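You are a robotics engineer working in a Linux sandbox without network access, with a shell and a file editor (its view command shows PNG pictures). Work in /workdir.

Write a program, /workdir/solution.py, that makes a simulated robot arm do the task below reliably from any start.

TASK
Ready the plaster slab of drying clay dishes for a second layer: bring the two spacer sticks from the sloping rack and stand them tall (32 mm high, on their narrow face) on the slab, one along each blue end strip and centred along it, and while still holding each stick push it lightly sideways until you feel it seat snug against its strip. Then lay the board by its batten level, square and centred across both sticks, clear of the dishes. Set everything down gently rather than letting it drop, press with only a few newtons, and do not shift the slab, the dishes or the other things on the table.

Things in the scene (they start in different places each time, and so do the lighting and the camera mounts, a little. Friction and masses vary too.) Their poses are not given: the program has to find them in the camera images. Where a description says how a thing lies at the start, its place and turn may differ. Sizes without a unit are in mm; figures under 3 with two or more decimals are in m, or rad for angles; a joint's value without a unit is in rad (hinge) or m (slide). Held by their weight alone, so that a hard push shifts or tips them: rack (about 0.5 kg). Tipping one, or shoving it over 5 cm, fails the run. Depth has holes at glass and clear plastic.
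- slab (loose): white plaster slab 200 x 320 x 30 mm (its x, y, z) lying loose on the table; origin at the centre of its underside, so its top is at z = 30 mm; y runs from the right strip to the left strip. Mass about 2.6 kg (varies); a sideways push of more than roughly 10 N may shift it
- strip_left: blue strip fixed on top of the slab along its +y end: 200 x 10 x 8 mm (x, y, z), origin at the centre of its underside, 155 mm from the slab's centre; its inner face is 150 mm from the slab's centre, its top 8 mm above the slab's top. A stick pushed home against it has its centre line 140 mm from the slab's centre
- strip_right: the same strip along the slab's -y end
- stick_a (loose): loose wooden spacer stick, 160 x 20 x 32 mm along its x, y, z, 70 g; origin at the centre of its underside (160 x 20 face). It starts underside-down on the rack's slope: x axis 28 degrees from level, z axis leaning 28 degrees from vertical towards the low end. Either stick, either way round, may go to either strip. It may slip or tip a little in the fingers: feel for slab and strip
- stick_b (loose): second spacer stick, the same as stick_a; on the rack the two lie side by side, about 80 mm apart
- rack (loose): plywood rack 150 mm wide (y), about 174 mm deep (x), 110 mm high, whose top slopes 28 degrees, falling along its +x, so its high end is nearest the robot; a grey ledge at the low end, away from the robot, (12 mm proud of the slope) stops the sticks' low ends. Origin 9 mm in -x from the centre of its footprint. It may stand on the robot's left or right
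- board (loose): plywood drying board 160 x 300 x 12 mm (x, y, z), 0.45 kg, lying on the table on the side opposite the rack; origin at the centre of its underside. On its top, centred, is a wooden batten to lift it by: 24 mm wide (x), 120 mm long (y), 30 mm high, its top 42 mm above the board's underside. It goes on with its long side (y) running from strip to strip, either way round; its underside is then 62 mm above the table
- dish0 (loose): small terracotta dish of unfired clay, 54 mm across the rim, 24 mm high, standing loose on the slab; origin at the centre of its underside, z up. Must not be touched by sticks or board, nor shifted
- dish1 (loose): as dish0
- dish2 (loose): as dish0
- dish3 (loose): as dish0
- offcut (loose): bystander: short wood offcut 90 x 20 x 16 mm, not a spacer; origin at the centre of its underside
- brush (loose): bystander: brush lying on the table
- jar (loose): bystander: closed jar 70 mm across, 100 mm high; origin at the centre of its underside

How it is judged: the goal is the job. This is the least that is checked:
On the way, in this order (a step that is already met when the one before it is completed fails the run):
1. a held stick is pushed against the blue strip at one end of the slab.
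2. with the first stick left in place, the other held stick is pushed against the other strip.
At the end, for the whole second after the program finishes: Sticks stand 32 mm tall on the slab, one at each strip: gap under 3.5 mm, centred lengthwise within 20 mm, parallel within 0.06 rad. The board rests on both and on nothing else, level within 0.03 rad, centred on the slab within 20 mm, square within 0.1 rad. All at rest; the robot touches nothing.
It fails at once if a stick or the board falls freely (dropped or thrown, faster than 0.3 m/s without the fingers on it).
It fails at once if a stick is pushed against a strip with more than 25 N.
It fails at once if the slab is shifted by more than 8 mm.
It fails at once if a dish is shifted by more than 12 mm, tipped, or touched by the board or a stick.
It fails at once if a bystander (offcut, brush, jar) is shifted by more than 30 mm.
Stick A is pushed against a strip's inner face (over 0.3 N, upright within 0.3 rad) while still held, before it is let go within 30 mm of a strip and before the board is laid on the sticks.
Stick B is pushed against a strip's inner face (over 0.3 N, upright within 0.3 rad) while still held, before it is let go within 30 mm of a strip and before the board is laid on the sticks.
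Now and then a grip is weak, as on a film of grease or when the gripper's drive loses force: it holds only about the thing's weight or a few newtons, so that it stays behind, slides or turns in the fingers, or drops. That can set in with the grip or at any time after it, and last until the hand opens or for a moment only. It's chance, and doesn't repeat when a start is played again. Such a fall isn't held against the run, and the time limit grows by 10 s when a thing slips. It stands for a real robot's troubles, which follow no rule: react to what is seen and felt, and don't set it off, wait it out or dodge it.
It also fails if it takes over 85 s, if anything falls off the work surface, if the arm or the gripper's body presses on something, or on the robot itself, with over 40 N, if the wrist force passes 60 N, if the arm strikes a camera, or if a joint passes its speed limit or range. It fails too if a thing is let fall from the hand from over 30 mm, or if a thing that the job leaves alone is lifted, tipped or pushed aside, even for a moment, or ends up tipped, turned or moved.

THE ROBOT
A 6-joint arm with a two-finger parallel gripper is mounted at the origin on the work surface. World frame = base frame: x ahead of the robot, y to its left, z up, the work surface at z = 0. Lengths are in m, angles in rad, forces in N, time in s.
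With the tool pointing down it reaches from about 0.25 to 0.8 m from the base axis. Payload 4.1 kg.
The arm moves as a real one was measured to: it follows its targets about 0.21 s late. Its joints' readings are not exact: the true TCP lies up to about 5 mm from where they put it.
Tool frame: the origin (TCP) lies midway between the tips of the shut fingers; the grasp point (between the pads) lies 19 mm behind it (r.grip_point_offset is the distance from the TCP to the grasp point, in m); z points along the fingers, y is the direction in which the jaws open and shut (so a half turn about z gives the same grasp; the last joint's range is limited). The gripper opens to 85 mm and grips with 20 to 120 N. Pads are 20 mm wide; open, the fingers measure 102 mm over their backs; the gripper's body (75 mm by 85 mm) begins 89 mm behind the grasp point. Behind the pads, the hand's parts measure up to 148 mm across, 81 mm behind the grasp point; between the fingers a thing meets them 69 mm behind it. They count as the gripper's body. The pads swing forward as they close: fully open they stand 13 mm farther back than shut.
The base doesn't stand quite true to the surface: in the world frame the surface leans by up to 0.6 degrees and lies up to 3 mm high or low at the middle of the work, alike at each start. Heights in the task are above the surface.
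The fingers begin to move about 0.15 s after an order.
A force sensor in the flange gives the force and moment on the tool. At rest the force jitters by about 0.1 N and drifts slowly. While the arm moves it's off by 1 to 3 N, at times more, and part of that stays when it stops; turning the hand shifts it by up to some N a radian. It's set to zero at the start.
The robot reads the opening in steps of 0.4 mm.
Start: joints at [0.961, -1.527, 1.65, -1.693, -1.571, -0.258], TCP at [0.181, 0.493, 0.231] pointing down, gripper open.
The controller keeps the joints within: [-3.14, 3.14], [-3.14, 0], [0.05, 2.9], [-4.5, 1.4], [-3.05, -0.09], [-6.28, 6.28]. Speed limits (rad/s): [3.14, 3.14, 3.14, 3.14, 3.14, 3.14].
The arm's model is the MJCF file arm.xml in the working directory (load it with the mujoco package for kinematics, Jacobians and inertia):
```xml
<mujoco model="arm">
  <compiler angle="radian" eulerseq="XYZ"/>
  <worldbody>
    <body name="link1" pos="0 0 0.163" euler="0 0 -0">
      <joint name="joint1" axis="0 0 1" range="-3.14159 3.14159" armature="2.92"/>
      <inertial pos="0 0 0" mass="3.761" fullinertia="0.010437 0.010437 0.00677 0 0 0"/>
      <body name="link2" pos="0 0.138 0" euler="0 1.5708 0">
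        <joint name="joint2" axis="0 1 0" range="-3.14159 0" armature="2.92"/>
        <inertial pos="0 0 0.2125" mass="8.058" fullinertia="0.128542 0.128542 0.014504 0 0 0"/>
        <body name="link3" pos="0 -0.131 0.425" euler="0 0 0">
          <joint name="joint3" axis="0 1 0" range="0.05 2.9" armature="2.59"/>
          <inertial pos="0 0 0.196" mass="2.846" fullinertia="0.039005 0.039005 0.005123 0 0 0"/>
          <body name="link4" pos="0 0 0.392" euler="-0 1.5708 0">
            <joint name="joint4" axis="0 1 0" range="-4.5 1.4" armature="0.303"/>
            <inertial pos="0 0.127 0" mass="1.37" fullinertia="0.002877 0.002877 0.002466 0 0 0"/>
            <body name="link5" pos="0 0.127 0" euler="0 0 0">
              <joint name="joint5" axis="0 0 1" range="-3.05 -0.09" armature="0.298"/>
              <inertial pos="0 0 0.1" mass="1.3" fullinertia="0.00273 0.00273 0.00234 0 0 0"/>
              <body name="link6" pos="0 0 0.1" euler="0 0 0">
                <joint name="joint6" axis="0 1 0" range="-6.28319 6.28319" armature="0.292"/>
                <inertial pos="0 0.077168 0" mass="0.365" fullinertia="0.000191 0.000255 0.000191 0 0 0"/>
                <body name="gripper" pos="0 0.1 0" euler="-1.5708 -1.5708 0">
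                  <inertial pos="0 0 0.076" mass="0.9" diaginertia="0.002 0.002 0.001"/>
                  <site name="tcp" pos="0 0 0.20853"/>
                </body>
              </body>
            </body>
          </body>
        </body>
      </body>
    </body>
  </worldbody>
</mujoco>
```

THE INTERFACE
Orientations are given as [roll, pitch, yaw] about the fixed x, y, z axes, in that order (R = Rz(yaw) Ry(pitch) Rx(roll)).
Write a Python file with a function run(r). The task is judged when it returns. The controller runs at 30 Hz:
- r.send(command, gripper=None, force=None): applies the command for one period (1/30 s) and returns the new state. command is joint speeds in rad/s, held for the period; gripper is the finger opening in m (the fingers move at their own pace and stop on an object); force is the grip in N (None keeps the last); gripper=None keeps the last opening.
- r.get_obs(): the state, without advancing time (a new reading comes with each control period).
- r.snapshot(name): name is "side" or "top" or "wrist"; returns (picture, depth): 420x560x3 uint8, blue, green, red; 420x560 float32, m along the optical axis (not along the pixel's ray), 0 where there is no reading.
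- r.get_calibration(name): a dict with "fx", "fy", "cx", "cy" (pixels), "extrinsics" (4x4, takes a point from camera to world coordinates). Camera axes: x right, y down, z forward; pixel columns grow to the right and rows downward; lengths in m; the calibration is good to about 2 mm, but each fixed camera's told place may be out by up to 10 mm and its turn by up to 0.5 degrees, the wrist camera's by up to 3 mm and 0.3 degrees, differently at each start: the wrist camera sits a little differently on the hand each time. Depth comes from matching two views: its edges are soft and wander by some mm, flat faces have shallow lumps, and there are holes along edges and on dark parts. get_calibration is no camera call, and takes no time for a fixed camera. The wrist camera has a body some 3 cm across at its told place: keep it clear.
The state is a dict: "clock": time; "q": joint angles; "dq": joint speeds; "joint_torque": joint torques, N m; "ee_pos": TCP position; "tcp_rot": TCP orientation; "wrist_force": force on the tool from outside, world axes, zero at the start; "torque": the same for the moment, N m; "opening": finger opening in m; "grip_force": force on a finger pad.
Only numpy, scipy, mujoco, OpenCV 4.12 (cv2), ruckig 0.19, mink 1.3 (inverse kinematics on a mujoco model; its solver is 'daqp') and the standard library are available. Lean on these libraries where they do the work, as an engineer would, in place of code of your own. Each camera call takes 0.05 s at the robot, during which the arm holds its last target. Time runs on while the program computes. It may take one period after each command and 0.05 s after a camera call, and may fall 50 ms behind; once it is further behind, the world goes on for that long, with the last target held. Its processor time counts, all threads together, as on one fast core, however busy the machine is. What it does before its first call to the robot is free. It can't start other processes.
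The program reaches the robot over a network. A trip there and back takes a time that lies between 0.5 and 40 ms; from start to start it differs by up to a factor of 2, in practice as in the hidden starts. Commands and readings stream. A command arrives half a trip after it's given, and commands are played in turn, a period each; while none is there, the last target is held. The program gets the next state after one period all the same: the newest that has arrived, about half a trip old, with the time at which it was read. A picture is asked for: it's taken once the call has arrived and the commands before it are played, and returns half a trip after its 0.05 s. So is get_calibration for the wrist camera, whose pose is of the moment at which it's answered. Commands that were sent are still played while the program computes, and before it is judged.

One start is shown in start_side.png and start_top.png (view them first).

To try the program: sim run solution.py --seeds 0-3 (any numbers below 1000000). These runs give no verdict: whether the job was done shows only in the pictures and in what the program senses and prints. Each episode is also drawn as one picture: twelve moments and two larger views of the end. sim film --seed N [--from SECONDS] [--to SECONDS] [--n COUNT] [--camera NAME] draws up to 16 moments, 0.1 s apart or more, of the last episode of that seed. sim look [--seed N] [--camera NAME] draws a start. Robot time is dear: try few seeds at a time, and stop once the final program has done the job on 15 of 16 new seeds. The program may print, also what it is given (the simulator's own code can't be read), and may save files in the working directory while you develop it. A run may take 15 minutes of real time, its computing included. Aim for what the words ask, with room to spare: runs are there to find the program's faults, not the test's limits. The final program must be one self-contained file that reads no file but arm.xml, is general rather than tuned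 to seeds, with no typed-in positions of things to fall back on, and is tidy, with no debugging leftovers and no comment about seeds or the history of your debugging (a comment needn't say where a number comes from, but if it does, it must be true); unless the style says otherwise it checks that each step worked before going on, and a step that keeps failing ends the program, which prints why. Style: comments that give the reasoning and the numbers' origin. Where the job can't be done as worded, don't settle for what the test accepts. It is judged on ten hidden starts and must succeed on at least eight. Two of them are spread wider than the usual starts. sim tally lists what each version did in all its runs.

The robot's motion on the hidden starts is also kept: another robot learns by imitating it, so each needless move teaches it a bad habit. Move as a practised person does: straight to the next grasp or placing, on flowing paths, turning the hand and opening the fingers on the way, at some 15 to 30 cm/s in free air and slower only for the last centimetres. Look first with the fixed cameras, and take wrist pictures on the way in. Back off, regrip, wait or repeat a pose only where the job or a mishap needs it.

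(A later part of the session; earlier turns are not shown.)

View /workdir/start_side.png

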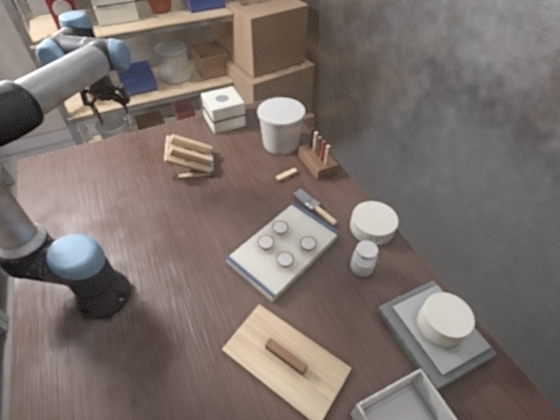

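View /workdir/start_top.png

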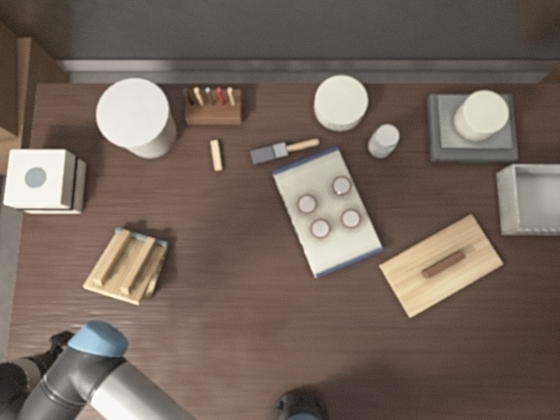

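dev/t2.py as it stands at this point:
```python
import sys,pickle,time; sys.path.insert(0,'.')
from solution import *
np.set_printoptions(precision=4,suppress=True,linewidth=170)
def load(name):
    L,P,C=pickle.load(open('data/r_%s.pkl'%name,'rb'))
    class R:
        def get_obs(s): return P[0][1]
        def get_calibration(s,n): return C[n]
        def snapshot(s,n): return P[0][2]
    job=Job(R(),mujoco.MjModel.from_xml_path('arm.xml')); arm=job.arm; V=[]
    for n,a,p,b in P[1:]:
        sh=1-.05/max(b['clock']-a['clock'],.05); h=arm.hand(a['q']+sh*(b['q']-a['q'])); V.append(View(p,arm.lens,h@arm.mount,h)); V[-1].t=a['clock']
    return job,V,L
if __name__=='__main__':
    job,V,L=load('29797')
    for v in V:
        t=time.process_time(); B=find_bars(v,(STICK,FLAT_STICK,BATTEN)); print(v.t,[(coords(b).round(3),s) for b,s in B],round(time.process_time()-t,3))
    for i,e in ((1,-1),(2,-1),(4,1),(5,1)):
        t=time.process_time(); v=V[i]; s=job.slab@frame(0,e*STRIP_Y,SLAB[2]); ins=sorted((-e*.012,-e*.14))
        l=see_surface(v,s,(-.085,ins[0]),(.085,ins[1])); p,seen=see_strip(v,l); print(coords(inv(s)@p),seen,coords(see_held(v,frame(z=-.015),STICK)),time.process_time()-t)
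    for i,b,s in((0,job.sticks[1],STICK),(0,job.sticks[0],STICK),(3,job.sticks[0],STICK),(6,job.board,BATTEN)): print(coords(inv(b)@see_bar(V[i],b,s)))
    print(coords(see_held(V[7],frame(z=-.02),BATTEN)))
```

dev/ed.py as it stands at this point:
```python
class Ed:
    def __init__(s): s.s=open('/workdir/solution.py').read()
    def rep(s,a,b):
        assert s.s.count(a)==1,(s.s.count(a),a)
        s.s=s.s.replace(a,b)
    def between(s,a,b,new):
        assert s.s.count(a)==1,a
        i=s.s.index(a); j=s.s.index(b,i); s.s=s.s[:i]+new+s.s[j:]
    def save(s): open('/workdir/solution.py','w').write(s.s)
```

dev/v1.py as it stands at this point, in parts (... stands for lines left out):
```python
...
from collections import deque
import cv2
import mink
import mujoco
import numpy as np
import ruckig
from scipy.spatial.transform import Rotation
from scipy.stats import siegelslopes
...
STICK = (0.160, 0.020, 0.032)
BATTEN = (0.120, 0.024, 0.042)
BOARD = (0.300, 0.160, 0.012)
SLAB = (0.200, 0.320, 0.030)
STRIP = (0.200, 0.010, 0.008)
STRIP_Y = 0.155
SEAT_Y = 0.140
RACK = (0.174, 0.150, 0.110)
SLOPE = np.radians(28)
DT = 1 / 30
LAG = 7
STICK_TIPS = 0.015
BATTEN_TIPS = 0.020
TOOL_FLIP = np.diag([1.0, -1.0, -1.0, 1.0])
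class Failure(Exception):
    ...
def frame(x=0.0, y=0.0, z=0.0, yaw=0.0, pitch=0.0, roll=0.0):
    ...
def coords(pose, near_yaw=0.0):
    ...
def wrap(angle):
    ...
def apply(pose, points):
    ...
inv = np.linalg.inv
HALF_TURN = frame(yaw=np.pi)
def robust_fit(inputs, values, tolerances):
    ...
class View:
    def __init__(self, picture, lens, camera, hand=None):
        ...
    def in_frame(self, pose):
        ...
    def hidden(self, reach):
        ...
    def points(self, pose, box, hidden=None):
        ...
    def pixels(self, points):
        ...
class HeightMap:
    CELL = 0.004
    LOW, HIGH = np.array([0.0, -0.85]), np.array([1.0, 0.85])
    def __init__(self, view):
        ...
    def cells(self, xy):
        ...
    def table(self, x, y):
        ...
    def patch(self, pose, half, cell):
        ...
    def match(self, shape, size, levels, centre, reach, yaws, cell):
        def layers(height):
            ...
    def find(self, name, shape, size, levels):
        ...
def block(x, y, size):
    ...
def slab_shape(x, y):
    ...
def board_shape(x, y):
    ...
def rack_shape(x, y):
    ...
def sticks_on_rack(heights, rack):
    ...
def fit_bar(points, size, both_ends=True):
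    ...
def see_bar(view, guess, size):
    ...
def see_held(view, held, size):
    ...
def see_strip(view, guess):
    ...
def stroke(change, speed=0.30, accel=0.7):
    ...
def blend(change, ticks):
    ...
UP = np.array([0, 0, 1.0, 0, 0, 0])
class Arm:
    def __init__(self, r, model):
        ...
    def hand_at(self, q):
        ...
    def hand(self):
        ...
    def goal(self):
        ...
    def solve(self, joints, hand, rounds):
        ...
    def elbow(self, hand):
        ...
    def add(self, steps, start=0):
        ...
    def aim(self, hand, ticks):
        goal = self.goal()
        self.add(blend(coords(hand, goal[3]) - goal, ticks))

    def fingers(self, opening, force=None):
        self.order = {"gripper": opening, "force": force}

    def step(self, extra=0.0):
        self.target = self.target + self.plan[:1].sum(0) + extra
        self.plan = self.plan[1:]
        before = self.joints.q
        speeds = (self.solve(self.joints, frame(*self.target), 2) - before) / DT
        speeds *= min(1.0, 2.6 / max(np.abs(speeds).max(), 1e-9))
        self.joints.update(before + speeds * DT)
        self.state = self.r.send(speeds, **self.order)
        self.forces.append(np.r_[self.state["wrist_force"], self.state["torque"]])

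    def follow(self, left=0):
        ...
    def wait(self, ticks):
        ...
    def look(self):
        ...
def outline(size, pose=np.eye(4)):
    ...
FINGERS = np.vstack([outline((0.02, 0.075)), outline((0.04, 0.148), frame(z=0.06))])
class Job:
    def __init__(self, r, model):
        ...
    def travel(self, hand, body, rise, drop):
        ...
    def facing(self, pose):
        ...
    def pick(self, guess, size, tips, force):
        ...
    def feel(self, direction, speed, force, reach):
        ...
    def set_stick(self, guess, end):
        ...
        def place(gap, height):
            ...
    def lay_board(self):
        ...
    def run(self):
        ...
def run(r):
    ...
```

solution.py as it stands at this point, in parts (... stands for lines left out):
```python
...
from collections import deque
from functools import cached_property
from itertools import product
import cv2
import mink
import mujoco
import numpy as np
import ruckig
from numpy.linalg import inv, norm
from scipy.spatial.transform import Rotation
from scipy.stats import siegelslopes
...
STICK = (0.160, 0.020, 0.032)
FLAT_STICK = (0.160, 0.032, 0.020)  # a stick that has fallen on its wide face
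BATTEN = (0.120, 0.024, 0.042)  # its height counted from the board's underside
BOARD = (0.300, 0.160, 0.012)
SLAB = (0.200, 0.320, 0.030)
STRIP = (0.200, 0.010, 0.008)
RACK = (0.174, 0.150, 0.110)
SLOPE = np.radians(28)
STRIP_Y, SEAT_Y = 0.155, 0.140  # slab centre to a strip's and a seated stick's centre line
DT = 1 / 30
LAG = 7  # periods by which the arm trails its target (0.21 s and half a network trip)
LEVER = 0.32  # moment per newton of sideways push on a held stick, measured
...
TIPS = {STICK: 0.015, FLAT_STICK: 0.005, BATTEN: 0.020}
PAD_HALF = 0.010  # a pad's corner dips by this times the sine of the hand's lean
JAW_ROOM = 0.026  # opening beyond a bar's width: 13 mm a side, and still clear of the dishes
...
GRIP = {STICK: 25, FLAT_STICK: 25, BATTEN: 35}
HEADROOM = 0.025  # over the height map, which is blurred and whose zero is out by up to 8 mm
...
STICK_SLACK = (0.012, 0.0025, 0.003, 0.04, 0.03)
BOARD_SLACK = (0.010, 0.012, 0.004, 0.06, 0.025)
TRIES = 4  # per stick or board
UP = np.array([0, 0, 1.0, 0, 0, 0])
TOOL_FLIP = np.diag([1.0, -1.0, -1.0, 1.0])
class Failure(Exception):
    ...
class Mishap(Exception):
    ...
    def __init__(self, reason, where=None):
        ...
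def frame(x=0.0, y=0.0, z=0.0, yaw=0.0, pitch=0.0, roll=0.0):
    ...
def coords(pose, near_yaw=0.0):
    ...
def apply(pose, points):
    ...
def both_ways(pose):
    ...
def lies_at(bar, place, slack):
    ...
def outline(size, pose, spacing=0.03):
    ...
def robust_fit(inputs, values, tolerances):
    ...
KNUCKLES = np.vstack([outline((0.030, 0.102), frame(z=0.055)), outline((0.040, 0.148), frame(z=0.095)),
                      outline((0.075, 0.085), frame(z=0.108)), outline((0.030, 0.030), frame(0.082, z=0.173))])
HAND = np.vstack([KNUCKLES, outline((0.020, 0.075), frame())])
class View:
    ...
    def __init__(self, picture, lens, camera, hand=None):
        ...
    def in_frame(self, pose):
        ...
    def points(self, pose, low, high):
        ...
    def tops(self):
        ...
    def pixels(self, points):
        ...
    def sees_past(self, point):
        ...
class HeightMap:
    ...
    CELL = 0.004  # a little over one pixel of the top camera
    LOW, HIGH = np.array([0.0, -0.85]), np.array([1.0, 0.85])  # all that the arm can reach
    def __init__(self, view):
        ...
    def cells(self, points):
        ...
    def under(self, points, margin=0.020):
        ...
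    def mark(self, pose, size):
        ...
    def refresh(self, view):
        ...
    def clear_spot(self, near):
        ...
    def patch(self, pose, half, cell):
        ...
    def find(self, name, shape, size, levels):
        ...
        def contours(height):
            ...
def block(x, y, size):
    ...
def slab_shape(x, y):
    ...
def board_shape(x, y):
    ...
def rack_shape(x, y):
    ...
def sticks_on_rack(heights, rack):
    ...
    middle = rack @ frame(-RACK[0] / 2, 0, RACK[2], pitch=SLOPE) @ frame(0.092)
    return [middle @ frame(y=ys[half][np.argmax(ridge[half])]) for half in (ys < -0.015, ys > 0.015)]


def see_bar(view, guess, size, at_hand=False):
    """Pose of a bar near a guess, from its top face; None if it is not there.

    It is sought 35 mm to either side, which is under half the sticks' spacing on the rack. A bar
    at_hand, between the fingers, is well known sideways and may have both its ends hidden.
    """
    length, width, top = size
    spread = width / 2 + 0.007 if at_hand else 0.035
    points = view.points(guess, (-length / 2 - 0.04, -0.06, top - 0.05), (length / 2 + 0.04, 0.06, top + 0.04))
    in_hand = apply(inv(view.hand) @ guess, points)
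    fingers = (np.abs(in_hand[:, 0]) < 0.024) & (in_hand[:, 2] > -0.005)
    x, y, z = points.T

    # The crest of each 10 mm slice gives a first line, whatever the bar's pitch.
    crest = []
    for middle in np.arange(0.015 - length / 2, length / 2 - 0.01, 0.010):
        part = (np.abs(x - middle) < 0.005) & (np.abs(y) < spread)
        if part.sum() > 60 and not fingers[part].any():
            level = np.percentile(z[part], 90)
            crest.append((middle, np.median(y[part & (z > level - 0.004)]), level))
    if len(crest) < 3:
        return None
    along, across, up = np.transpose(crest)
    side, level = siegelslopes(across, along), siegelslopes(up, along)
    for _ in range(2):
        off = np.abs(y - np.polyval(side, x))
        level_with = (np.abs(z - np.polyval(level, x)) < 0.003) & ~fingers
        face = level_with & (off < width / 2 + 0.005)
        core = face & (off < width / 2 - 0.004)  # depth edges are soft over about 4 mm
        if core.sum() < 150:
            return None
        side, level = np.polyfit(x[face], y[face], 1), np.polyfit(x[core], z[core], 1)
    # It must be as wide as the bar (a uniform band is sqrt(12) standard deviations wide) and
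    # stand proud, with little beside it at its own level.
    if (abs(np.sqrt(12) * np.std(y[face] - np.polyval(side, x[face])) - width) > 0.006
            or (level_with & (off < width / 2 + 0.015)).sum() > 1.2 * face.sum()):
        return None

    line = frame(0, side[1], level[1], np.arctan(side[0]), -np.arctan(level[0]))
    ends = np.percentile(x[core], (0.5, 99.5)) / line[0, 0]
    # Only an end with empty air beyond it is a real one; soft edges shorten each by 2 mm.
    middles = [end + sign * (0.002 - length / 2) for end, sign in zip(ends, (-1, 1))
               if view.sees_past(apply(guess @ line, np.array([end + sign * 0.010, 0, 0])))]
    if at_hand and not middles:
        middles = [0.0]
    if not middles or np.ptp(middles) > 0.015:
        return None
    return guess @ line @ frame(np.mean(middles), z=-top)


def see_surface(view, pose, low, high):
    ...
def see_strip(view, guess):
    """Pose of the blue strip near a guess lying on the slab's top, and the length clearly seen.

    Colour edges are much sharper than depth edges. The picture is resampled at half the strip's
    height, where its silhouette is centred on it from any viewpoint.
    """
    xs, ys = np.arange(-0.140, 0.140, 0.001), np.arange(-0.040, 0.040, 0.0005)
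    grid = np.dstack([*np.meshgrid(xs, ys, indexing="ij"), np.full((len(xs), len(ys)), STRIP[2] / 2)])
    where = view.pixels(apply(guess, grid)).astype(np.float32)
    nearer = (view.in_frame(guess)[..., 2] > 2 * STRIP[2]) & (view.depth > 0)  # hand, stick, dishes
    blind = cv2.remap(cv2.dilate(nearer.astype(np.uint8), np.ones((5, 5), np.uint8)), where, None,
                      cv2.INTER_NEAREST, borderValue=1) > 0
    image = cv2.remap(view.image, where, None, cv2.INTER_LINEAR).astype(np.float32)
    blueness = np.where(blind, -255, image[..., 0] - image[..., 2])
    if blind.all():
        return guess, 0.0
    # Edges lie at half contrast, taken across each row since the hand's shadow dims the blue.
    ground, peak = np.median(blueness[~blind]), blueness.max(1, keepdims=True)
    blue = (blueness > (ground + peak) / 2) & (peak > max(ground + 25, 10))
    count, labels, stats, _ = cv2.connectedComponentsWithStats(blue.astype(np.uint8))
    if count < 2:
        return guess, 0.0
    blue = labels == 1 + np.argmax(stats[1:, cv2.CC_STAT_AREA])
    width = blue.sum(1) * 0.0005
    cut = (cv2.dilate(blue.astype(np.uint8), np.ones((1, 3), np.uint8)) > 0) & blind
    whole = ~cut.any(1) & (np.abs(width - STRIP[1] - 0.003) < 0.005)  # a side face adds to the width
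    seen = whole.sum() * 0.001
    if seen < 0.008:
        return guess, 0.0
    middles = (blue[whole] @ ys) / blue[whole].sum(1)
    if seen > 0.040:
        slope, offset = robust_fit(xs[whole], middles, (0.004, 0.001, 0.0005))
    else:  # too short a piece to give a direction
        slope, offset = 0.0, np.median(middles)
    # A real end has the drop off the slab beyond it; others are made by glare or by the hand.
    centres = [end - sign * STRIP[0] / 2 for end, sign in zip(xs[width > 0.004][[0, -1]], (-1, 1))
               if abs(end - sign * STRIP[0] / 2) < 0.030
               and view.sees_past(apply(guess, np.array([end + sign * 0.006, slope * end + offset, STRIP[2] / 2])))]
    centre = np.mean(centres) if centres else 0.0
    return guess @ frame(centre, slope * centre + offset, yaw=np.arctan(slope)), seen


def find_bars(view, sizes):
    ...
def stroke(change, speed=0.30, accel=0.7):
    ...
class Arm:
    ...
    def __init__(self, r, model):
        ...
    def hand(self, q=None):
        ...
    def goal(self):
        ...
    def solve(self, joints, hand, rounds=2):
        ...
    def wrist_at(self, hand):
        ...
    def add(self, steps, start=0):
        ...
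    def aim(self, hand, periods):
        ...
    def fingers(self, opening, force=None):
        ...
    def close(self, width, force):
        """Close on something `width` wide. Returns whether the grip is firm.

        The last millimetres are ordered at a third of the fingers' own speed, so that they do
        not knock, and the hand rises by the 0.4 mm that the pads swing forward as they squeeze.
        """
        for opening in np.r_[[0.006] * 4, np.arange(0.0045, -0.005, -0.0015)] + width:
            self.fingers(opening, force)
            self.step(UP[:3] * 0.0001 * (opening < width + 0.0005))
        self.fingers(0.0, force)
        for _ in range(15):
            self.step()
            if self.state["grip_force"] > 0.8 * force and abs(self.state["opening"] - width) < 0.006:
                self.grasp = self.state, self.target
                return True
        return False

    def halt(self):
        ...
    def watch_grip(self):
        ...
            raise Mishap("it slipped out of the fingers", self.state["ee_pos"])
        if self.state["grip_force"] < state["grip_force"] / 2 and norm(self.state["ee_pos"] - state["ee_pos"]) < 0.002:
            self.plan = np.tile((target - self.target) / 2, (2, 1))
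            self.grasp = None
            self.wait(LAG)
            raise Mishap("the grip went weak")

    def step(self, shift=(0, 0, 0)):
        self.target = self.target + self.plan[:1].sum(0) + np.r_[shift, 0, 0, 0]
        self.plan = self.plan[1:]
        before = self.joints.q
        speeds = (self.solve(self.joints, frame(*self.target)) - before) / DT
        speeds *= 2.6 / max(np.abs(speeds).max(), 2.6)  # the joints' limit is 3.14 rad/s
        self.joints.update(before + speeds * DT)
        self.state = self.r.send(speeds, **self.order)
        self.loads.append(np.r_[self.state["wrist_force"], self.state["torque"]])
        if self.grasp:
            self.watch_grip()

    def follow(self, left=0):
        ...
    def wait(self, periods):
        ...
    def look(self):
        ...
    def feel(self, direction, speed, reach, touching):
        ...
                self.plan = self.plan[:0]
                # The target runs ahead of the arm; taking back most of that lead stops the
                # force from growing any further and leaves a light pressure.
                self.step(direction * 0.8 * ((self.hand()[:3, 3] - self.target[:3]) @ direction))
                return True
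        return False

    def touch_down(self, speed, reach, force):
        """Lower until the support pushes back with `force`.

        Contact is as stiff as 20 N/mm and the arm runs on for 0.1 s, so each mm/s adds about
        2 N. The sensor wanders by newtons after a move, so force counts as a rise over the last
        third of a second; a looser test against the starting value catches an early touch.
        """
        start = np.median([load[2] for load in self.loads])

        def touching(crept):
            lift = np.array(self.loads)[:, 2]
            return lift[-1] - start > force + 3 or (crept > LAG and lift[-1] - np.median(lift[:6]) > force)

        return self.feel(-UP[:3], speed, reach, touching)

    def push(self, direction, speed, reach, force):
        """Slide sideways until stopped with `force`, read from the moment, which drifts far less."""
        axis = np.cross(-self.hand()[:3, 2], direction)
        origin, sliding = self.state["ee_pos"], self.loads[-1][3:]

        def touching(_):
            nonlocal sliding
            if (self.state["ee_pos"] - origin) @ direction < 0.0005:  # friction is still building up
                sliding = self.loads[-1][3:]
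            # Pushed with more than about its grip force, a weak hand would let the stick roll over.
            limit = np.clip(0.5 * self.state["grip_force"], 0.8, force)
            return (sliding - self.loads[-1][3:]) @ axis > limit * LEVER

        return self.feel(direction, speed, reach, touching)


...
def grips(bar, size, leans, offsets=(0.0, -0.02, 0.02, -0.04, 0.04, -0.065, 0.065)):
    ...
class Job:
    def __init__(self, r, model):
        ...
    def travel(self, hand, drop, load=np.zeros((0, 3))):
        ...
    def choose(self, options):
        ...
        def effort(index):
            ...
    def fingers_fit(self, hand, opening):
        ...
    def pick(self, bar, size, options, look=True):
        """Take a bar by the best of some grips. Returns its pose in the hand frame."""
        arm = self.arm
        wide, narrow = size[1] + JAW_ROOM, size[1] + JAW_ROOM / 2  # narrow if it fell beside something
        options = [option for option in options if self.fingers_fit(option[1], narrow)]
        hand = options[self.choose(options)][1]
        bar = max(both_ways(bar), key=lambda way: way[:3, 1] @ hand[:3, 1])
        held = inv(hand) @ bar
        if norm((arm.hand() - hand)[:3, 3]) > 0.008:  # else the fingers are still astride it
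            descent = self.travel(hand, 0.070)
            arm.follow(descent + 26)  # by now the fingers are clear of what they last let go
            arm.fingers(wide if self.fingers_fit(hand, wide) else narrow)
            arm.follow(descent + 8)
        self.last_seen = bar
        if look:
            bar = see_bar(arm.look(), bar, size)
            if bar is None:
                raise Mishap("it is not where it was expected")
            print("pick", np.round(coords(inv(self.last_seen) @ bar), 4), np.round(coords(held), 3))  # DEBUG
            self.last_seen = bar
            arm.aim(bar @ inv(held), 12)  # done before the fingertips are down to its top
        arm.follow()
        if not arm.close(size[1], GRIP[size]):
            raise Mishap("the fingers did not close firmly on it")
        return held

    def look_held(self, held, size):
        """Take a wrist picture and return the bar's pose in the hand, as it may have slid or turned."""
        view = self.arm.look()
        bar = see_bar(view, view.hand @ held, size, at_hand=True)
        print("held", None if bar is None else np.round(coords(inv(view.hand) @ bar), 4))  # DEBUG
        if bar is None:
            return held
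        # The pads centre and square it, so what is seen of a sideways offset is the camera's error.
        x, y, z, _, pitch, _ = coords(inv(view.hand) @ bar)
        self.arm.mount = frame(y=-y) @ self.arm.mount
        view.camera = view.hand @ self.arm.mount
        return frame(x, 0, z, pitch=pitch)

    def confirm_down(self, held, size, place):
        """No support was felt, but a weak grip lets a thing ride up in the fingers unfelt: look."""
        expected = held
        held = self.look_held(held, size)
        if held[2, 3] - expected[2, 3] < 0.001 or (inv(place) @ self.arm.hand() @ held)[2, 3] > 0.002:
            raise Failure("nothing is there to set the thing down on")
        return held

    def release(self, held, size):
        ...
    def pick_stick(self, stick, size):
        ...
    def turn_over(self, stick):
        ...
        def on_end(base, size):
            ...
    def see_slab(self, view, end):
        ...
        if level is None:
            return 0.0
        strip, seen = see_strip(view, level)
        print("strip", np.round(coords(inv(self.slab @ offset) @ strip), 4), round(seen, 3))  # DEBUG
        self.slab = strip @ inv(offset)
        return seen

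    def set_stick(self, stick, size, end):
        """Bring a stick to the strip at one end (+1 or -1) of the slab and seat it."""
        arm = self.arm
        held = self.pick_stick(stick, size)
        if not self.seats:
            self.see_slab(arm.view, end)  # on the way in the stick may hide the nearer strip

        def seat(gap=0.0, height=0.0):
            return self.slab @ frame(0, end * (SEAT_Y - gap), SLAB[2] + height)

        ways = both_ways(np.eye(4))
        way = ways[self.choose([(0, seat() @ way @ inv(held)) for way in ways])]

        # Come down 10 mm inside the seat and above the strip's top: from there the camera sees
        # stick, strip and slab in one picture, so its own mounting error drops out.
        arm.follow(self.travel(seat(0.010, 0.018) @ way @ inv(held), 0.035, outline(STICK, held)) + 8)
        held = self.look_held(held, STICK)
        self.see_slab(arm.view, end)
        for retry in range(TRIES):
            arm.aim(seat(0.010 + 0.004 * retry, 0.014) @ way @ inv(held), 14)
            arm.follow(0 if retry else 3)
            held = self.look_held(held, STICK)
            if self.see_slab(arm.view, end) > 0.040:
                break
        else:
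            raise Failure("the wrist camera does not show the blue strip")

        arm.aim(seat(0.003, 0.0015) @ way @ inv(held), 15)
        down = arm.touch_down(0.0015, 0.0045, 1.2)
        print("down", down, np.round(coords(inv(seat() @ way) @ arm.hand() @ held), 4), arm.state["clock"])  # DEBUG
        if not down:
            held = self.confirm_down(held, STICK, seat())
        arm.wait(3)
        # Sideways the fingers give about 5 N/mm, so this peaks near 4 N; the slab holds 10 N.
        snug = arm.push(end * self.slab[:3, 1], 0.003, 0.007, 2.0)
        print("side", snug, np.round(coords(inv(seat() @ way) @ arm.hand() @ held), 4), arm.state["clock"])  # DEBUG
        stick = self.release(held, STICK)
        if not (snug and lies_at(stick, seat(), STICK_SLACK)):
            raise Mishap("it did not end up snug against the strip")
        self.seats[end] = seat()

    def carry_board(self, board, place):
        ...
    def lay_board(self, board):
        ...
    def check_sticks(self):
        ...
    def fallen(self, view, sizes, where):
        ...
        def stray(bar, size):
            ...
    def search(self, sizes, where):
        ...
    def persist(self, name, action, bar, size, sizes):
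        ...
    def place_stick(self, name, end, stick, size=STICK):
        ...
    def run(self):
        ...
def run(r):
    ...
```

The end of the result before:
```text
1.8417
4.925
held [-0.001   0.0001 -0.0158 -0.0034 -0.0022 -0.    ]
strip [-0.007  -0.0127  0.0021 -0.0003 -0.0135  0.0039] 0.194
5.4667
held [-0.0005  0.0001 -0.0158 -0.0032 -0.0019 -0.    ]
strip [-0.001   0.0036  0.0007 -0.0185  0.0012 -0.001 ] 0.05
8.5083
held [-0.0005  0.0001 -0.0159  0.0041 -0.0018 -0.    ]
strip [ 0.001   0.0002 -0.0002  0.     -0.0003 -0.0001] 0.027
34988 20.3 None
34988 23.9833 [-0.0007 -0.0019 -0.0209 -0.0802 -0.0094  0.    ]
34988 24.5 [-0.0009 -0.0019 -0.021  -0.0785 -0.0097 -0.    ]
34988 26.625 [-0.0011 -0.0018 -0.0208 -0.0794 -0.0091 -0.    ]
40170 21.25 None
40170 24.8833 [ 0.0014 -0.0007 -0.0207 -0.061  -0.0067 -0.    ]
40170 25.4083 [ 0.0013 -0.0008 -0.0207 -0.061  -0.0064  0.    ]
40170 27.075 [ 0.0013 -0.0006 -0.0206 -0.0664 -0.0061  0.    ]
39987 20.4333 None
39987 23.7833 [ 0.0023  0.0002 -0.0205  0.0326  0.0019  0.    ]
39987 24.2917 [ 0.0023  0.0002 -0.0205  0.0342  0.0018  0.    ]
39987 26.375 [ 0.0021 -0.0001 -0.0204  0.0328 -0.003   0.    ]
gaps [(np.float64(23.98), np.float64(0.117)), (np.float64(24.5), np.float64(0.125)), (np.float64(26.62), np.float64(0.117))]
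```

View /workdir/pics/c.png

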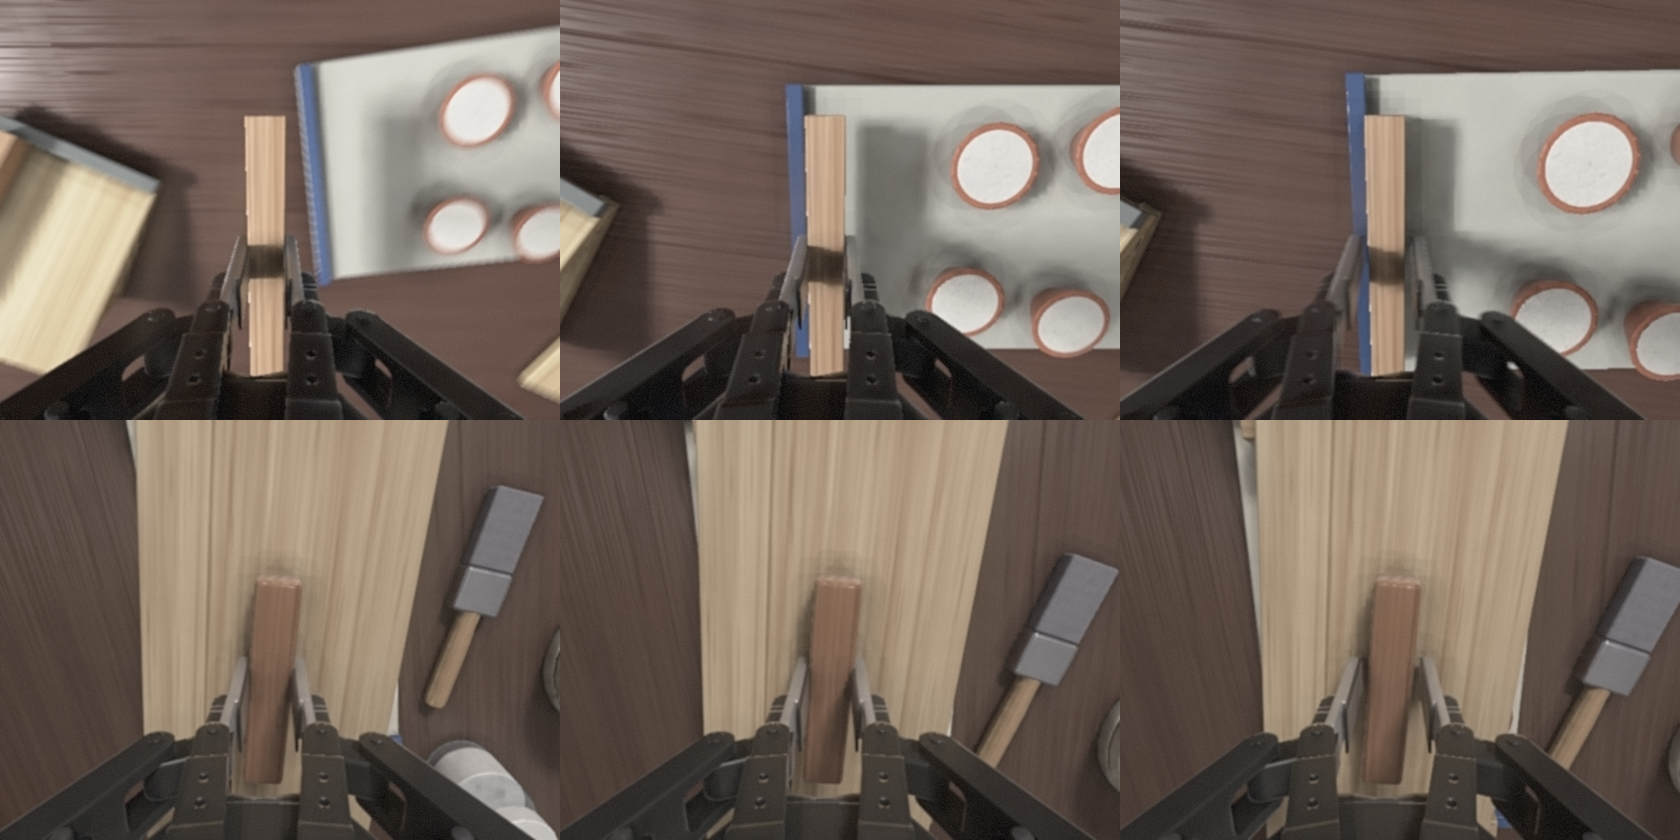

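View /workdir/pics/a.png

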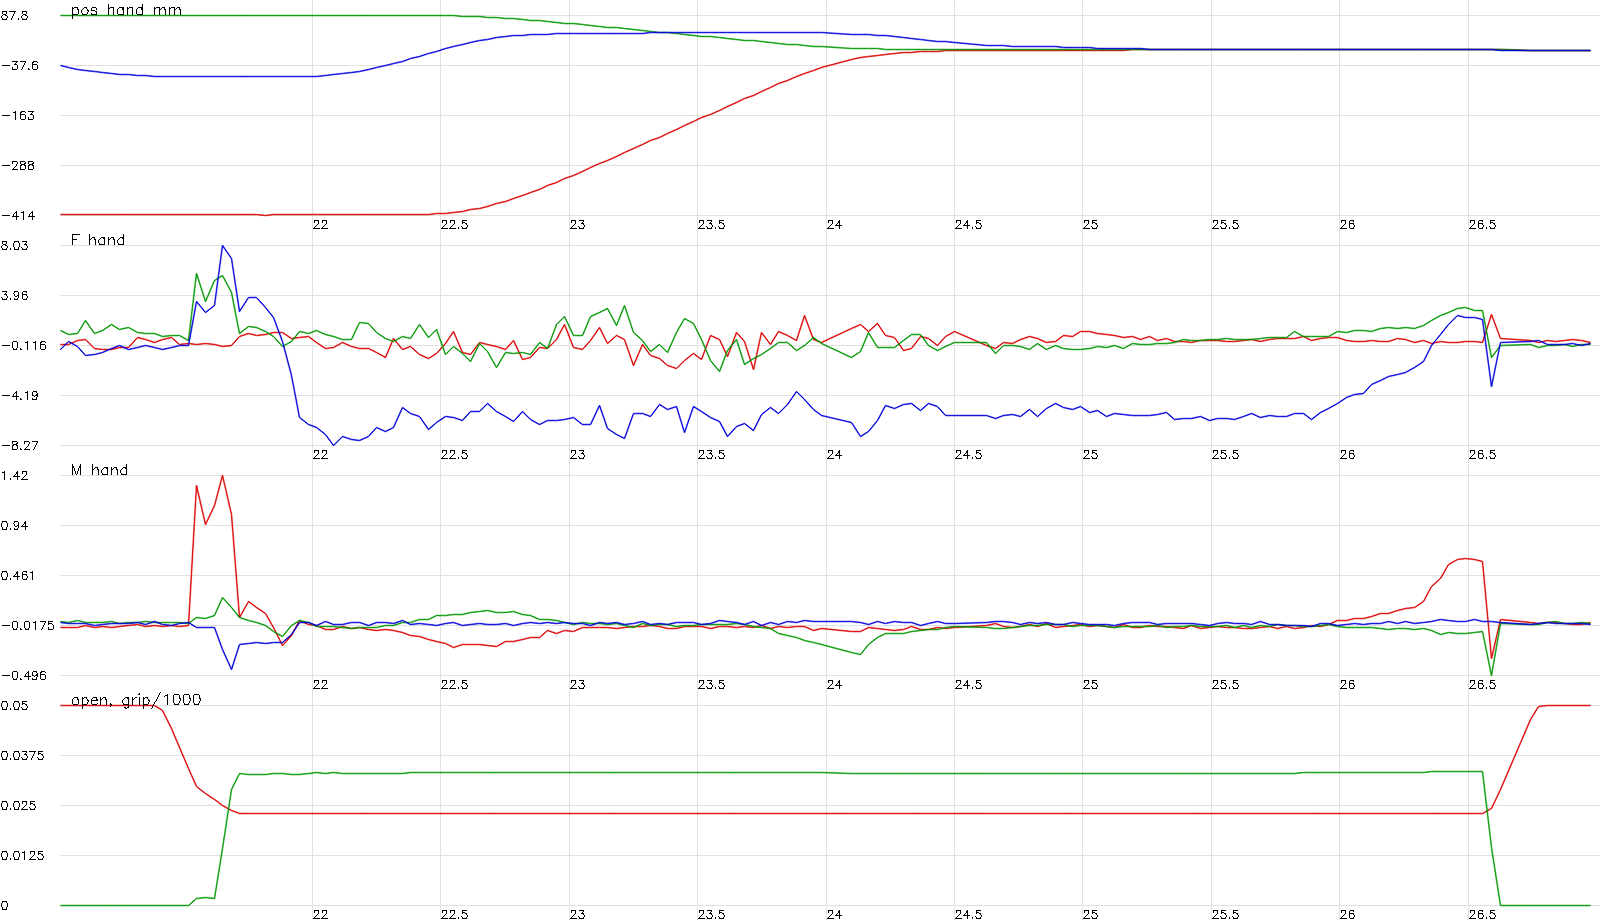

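```bash
cd /workdir; cat > dev/t9.py <<'E'
import sys,io,contextlib; sys.path.insert(0,'dev')
from t2 import *
for n in '38602 34988 13994 12374 40170 26175 39987 36848 4210 14414 39788 98199'.split():
    job,V,L=load(n); _,P,C=pickle.load(open('data/r_%s.pkl'%n,'rb')); out=[]
    g=lambda k:np.array([l[k] for l in L]); t=g('clock'); gf=g('grip_force'); p=g('ee_pos')
    for i,v in enumerate(V[:-1]):
        a,b=P[i+1][1],P[i+1][3]; vel=(b['ee_pos']-a['ee_pos'])/(b['clock']-a['clock'])
        if a['opening']<.021 and V[i+1].t-v.t<.7 and norm(vel[:2])>.08:
            e=min((1,-1),key=lambda e:norm((job.slab@frame(y=e*.15)-V[i+1].hand)[:3,3]))
            with contextlib.redirect_stdout(io.StringIO()):
                s1=job.see_slab(v,e); A=job.slab@frame(y=e*.155); s2=job.see_slab(V[i+1],e); B=job.slab@frame(y=e*.155)
            d=coords(inv(B)@A); vl=B[:3,:3].T@vel; w=(coords(job.arm.hand(b['q']))[3]-coords(job.arm.hand(a['q']))[3])/(b['clock']-a['clock'])
            if s1>.06: out.append('strip vy %.2f dy %.1f (%.0f ms) w %.2f dyaw %.3f s %.2f %.2f'%(vl[1],d[1]*1e3,d[1]/vl[1]*1e3,w,d[3],s1,s2))
        if a['opening']>.04 and norm(vel[:2])>.08:
            j=np.flatnonzero((t>v.t)&(gf>10))[0]; 
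            k=next((u for u in V if u.t>t[j]),None)
            size=BATTEN if a['opening']>.048 else STICK
            H=job.arm.hand(L[j]['q']); bar=see_bar(v,H@frame(z=-TIPS[size]),size,True)
    print(n,'gap %.3f'%(P[1][3]['clock']-P[1][1]['clock']),*out,sep=' | ')
E
python dev/t9.py
```

```text
38602 | gap 0.067 | strip vy 0.22 dy 0.5 (2 ms) w 0.40 dyaw -0.004 s 0.09 0.10 | strip vy 0.23 dy 1.9 (8 ms) w 0.14 dyaw 0.000 s 0.20 0.10
34988 | gap 0.083 | strip vy -0.21 dy -0.2 (1 ms) w -0.58 dyaw 0.003 s 0.09 0.10 | strip vy -0.23 dy 1.0 (-4 ms) w -0.20 dyaw -0.001 s 0.19 0.10
13994 | gap 0.075 | strip vy -0.19 dy -3.9 (21 ms) w 0.27 dyaw 0.006 s 0.18 0.10
12374 | gap 0.075 | strip vy 0.22 dy -0.0 (-0 ms) w -0.16 dyaw -0.001 s 0.11 0.11 | strip vy 0.23 dy -0.1 (-0 ms) w -0.08 dyaw -0.002 s 0.20 0.10
40170 | gap 0.100 | strip vy -0.14 dy 0.5 (-3 ms) w -0.82 dyaw 0.000 s 0.07 0.09 | strip vy -0.21 dy 0.6 (-3 ms) w -0.37 dyaw 0.004 s 0.20 0.11
26175 | gap 0.067 | strip vy -0.03 dy -0.5 (19 ms) w -0.99 dyaw -0.004 s 0.07 0.10 | strip vy -0.17 dy -0.8 (5 ms) w -0.55 dyaw -0.003 s 0.20 0.11
39987 | gap 0.083 | strip vy -0.23 dy -3.6 (16 ms) w 0.57 dyaw 0.018 s 0.19 0.05 | strip vy -0.22 dy -3.8 (17 ms) w 0.22 dyaw 0.002 s 0.20 0.10
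36848 | gap 0.083 | strip vy -0.20 dy 0.1 (-0 ms) w 0.25 dyaw 0.000 s 0.18 0.10
4210 | gap 0.083 | strip vy 0.23 dy 0.2 (1 ms) w 0.04 dyaw -0.002 s 0.20 0.10
14414 | gap 0.083 | strip vy -0.21 dy 0.1 (-1 ms) w 0.28 dyaw -0.002 s 0.18 0.10
39788 | gap 0.075 | strip vy -0.03 dy -0.1 (4 ms) w -0.79 dyaw -0.003 s 0.07 0.10 | strip vy -0.18 dy 0.6 (-3 ms) w -0.43 dyaw 0.002 s 0.20 0.10
98199 | gap 0.067 | strip vy 0.21 dy 0.1 (0 ms) w -0.28 dyaw -0.001 s 0.20 0.10
```

```bash
cd /workdir; python - <<'E'
import sys; sys.path.insert(0,'dev')
from ed import Ed
e=Ed()
e.between("    It is sought 35 mm",'    length, width, top','''    It is sought 35 mm to either side, which is under half the sticks' spacing on the rack; a bar
    at_hand, between the fingers, only as far as the pads.
    """
''')
e.between("    if at_hand and not middles","    return guess @ line",'''    if not middles:  # keep the guess, as far as the part in sight allows
        middles = [np.clip(0.0, ends[1] - length / 2, ends[0] + length / 2)]
    if np.ptp(middles) > 0.015 or not 0.4 * length < np.ptp(ends) < length + 0.010:
        return None
''')
e.between("    cut = (cv2.dilate(blue","    # A real end has",'''    # The held stick's colour bleeds over the edge next to it, so each edge counts only where
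    # there is 3 mm of clear view beyond it. Seen from aside, a side face widens the silhouette.
    near_blind = cv2.dilate(blind.astype(np.uint8), np.ones((1, 13), np.uint8)) > 0
    eye = (inv(guess) @ view.camera)[:3, 3]
    half = STRIP[1] / 2 + STRIP[2] / 2 * abs(eye[1] / eye[2])
    edges = []
    for sign, column in ((-1, blue.argmax(1)), (1, len(ys) - 1 - blue[:, ::-1].argmax(1))):
        clear = (width > 0.005) & (width < 2 * half + 0.005) & ~near_blind[np.arange(len(xs)), column]
        edges.append((xs[clear], ys[column[clear]] - sign * half))
    seen = max(len(along) for along, _ in edges) * 0.001
    if seen < 0.008:
        return guess, 0.0
    slope, offset = np.mean([robust_fit(along, middle, (0.004, 0.001, 0.0006)) if seen > 0.050
                             else (0.0, np.median(middle))  # too short a piece to give a direction
                             for along, middle in edges if len(along) * 0.001 > 0.8 * seen], axis=0)
''')
e.rep("self.see_slab(arm.view, end) > 0.040","self.see_slab(arm.view, end) > 0.060")
e.between("        if norm((arm.hand() - hand)[:3, 3]) > 0.008","        if not arm.close(",'''        self.last_seen = bar
        if norm((arm.hand() - hand)[:3, 3]) > 0.008:  # else the fingers are still astride it
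            descent = self.travel(hand, 0.070)
            arm.follow(descent + 24)  # by now the fingers are clear of what they last let go
            arm.fingers(wide if self.fingers_fit(hand, wide) else narrow)
            arm.follow(descent + 6)
            if look:
                # A look at speed is good to 4 mm, enough to get the fingers astride it...
                bar = see_bar(arm.look(), bar, size)
                if bar is None:
                    raise Mishap("it is not where it was expected")
                print("pick", np.round(coords(inv(self.last_seen) @ bar), 4), np.round(coords(held), 3))  # DEBUG
                arm.aim(bar @ inv(held), 12)
                arm.follow(7)
                # ...and one from close by centres them, so that closing does not shove it.
                closer = see_bar(arm.look(), bar, size, at_hand=True)
                print("fine", None if closer is None else np.round(coords(inv(bar) @ closer), 4))  # DEBUG
                self.last_seen = bar = bar if closer is None else closer
        arm.aim(bar @ inv(held), 0)
        arm.follow()
''')
e.between("        # The pads centre and square","    def confirm_down",'''        # The pads centre it, so what is seen of a sideways offset at the pads is the camera's error.
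        x, y, z, yaw, pitch, _ = coords(inv(view.hand) @ bar)
        self.arm.mount = frame(y=x * yaw - y) @ self.arm.mount
        view.camera = view.hand @ self.arm.mount
        return frame(x, x * yaw, z, yaw, pitch)

''')
e.between("    def step(self","        self.plan = self.plan[1:]",'''    def step(self, extra=0.0):
        self.target = self.target + self.plan[:1].sum(0) + extra
''')
e.rep("self.step(UP[:3] * 0.0001","self.step(UP * 0.0001")
e.between("    def feel(","    def touch_down",'''    def feel(self, motion, speed, reach, touching):
        """Finish the plan, then creep along `motion` (the change of coords() per metre) for up to
        `reach`, until touching(periods crept). Returns whether it touched."""
        for crept in range(-len(self.plan), int(reach / speed / DT)):
            self.step(motion * speed * DT * (crept >= 0))
            if touching(crept):
                # The target runs ahead of the arm; taking back most of that lead stops the
                # force from growing any further and leaves a light pressure.
                self.plan = self.plan[:0]
                scale = np.r_[1, 1, 1, STICK[0] / 2, 0, 0] ** 2  # a turn counts by what a stick's end travels
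                lead = (self.target - coords(self.hand(), self.target[3])) @ (scale * motion) / (motion @ (scale * motion))
                self.step(-0.8 * lead * motion)
                return True
        return False

''')
e.rep("self.feel(-UP[:3],","self.feel(-UP,")
e.between("    def push(self","# ------",'''    def push(self, motion, speed, reach, force, run_in):
        """Slide sideways until stopped by `force` more than the friction felt after `run_in`.

        The force is read from the moment, which drifts far less. Returns how far along the
        hand's x axis the contact lies, or None if there was none.
        """
        axes, origin, sliding = self.hand()[:3, :3], self.state["ee_pos"], self.loads[-1][3:]
        sense = -np.sign(motion[:3] @ axes[:, 1])
        moment = np.zeros(3)

        def touching(_):
            nonlocal sliding, moment
            if norm(self.state["ee_pos"] - origin) < run_in:
                sliding = self.loads[-1][3:]
            moment = (self.loads[-1][3:] - sliding) @ axes
            # Pushed with more than about its grip force, a weak hand would let the stick roll over.
            return sense * moment[0] / LEVER > np.clip(0.5 * self.state["grip_force"], 0.8, force)

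        return LEVER * moment[2] / moment[0] if self.feel(motion, speed, reach, touching) else None


''')
e.between("        # Sideways the fingers give","        print(\"side\"",'''        snug = self.push_home(held, end * self.slab[:3, 1])
''')
e.rep('''    def set_stick(self''','''    def push_home(self, held, outward):
        """Push the held stick against its strip until it bears along its length."""
        arm = self.arm
        # Sideways the fingers give about 5 N/mm, so this peaks near 4 N; the slab holds 10 N.
        contact = arm.push(np.r_[outward, 0, 0, 0], 0.003, 0.007, 2.0, 0.0005)
        print("contact", contact)  # DEBUG
        if contact is None:
            return False
        along = (contact - held[0, 3]) / held[0, 0]
        if abs(along) > 0.85 * STICK[0] / 2:
            # Only one end has met the strip: swing about that end until the other does.
            hand = arm.hand()
            pivot = apply(hand @ held, np.array([np.sign(along) * STICK[0] / 2, 0, 0]))
            turn = 1 / (np.cross(UP[:3], (hand @ held)[:3, 3] - pivot) @ outward)
            arm.push(turn * np.r_[np.cross(UP[:3], hand[:3, 3] - pivot), 1, 0, 0], 0.002, 0.003, 1.0, 0.0)
        return True

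    def set_stick(self''')
e.save()
E
cat > dev/t10.py <<'E'
import sys,io,contextlib; sys.path.insert(0,'dev')
from t2 import *
for n in sys.argv[1:]:
    job,V,L=load(n); _,P,C=pickle.load(open('data/r_%s.pkl'%n,'rb')); out=[]
    g=lambda k:np.array([l[k] for l in L]); t=g('clock'); gf=g('grip_force'); M=g('torque')
    for i,v in enumerate(V[:-2]):
        a=P[i+1][1]
        if a['opening']<.0205 and V[i+1].t-v.t<.7 and a['grip_force']<33:
            e=min((1,-1),key=lambda e:norm((job.slab@frame(y=e*.15)-V[i+1].hand)[:3,3]))
            with contextlib.redirect_stdout(io.StringIO()):
                s1=job.see_slab(v,e); s2=job.see_slab(V[i+1],e); B=job.slab@frame(y=e*.14,z=.03)
            held=inv(V[i+1].hand)@see_bar(V[i+1],V[i+1].hand@frame(z=-.015),STICK,True)
            j=np.flatnonzero((t>v.t)&(gf<5))[0]-3; H=job.arm.hand(L[j]['q']); d=coords(inv(B)@H@held); m=(M[j]-M[j-30])@H[:3,:3]
            out.append('seen %.2f %.2f gap %.1f yaw %.3f at %.0f'%(s1,s2,-e*d[1]*1e3,(d[3]+np.pi/2)%np.pi-np.pi/2,320*m[2]/m[0]))
    print(n,*out,sep=' | ')
E
python dev/t10.py 38602 34988 13994 12374 40170 26175 39987 36848 4210 14414 39788 98199
```

```text
38602 | seen 0.14 0.11 gap -0.3 yaw -0.002 at -19 | seen 0.20 0.12 gap 0.3 yaw -0.009 at -87
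34988 | seen 0.13 0.11 gap 0.0 yaw -0.003 at -74 | seen 0.19 0.12 gap -0.0 yaw -0.005 at 66
13994 | seen 0.00 0.10 gap 0.2 yaw -0.000 at -24 | seen 0.18 0.12 gap -0.1 yaw 0.005 at -10
12374 | seen 0.13 0.11 gap -0.3 yaw 0.000 at -18 | seen 0.20 0.11 gap 0.1 yaw -0.008 at -68
40170 | seen 0.09 0.11 gap -0.1 yaw -0.003 at 19 | seen 0.20 0.13 gap -0.2 yaw -0.005 at 72
26175 | seen 0.07 0.11 gap 0.3 yaw -0.000 at 9 | seen 0.20 0.13 gap -0.5 yaw -0.002 at 44
39987 | seen 0.20 0.10 gap 0.5 yaw -0.016 at -80 | seen 0.20 0.13 gap -0.6 yaw -0.002 at 29
36848 | seen 0.00 0.11 gap 1.0 yaw 0.006 at 53 | seen 0.19 0.13 gap -0.8 yaw -0.002 at 20
4210 | seen 0.09 0.13 gap 0.2 yaw 0.001 at -79 | seen 0.20 0.12 gap 1.0 yaw 0.006 at 58
14414 | seen 0.00 0.11 gap 0.7 yaw 0.001 at 17 | seen 0.18 0.12 gap 0.1 yaw -0.007 at 22
39788 | seen 0.07 0.12 gap 0.2 yaw 0.001 at 0 | seen 0.20 0.13 gap -0.3 yaw 0.001 at -28
98199 | seen 0.00 0.13 gap 0.0 yaw 0.005 at -86 | seen 0.20 0.12 gap 0.5 yaw 0.008 at 68
```

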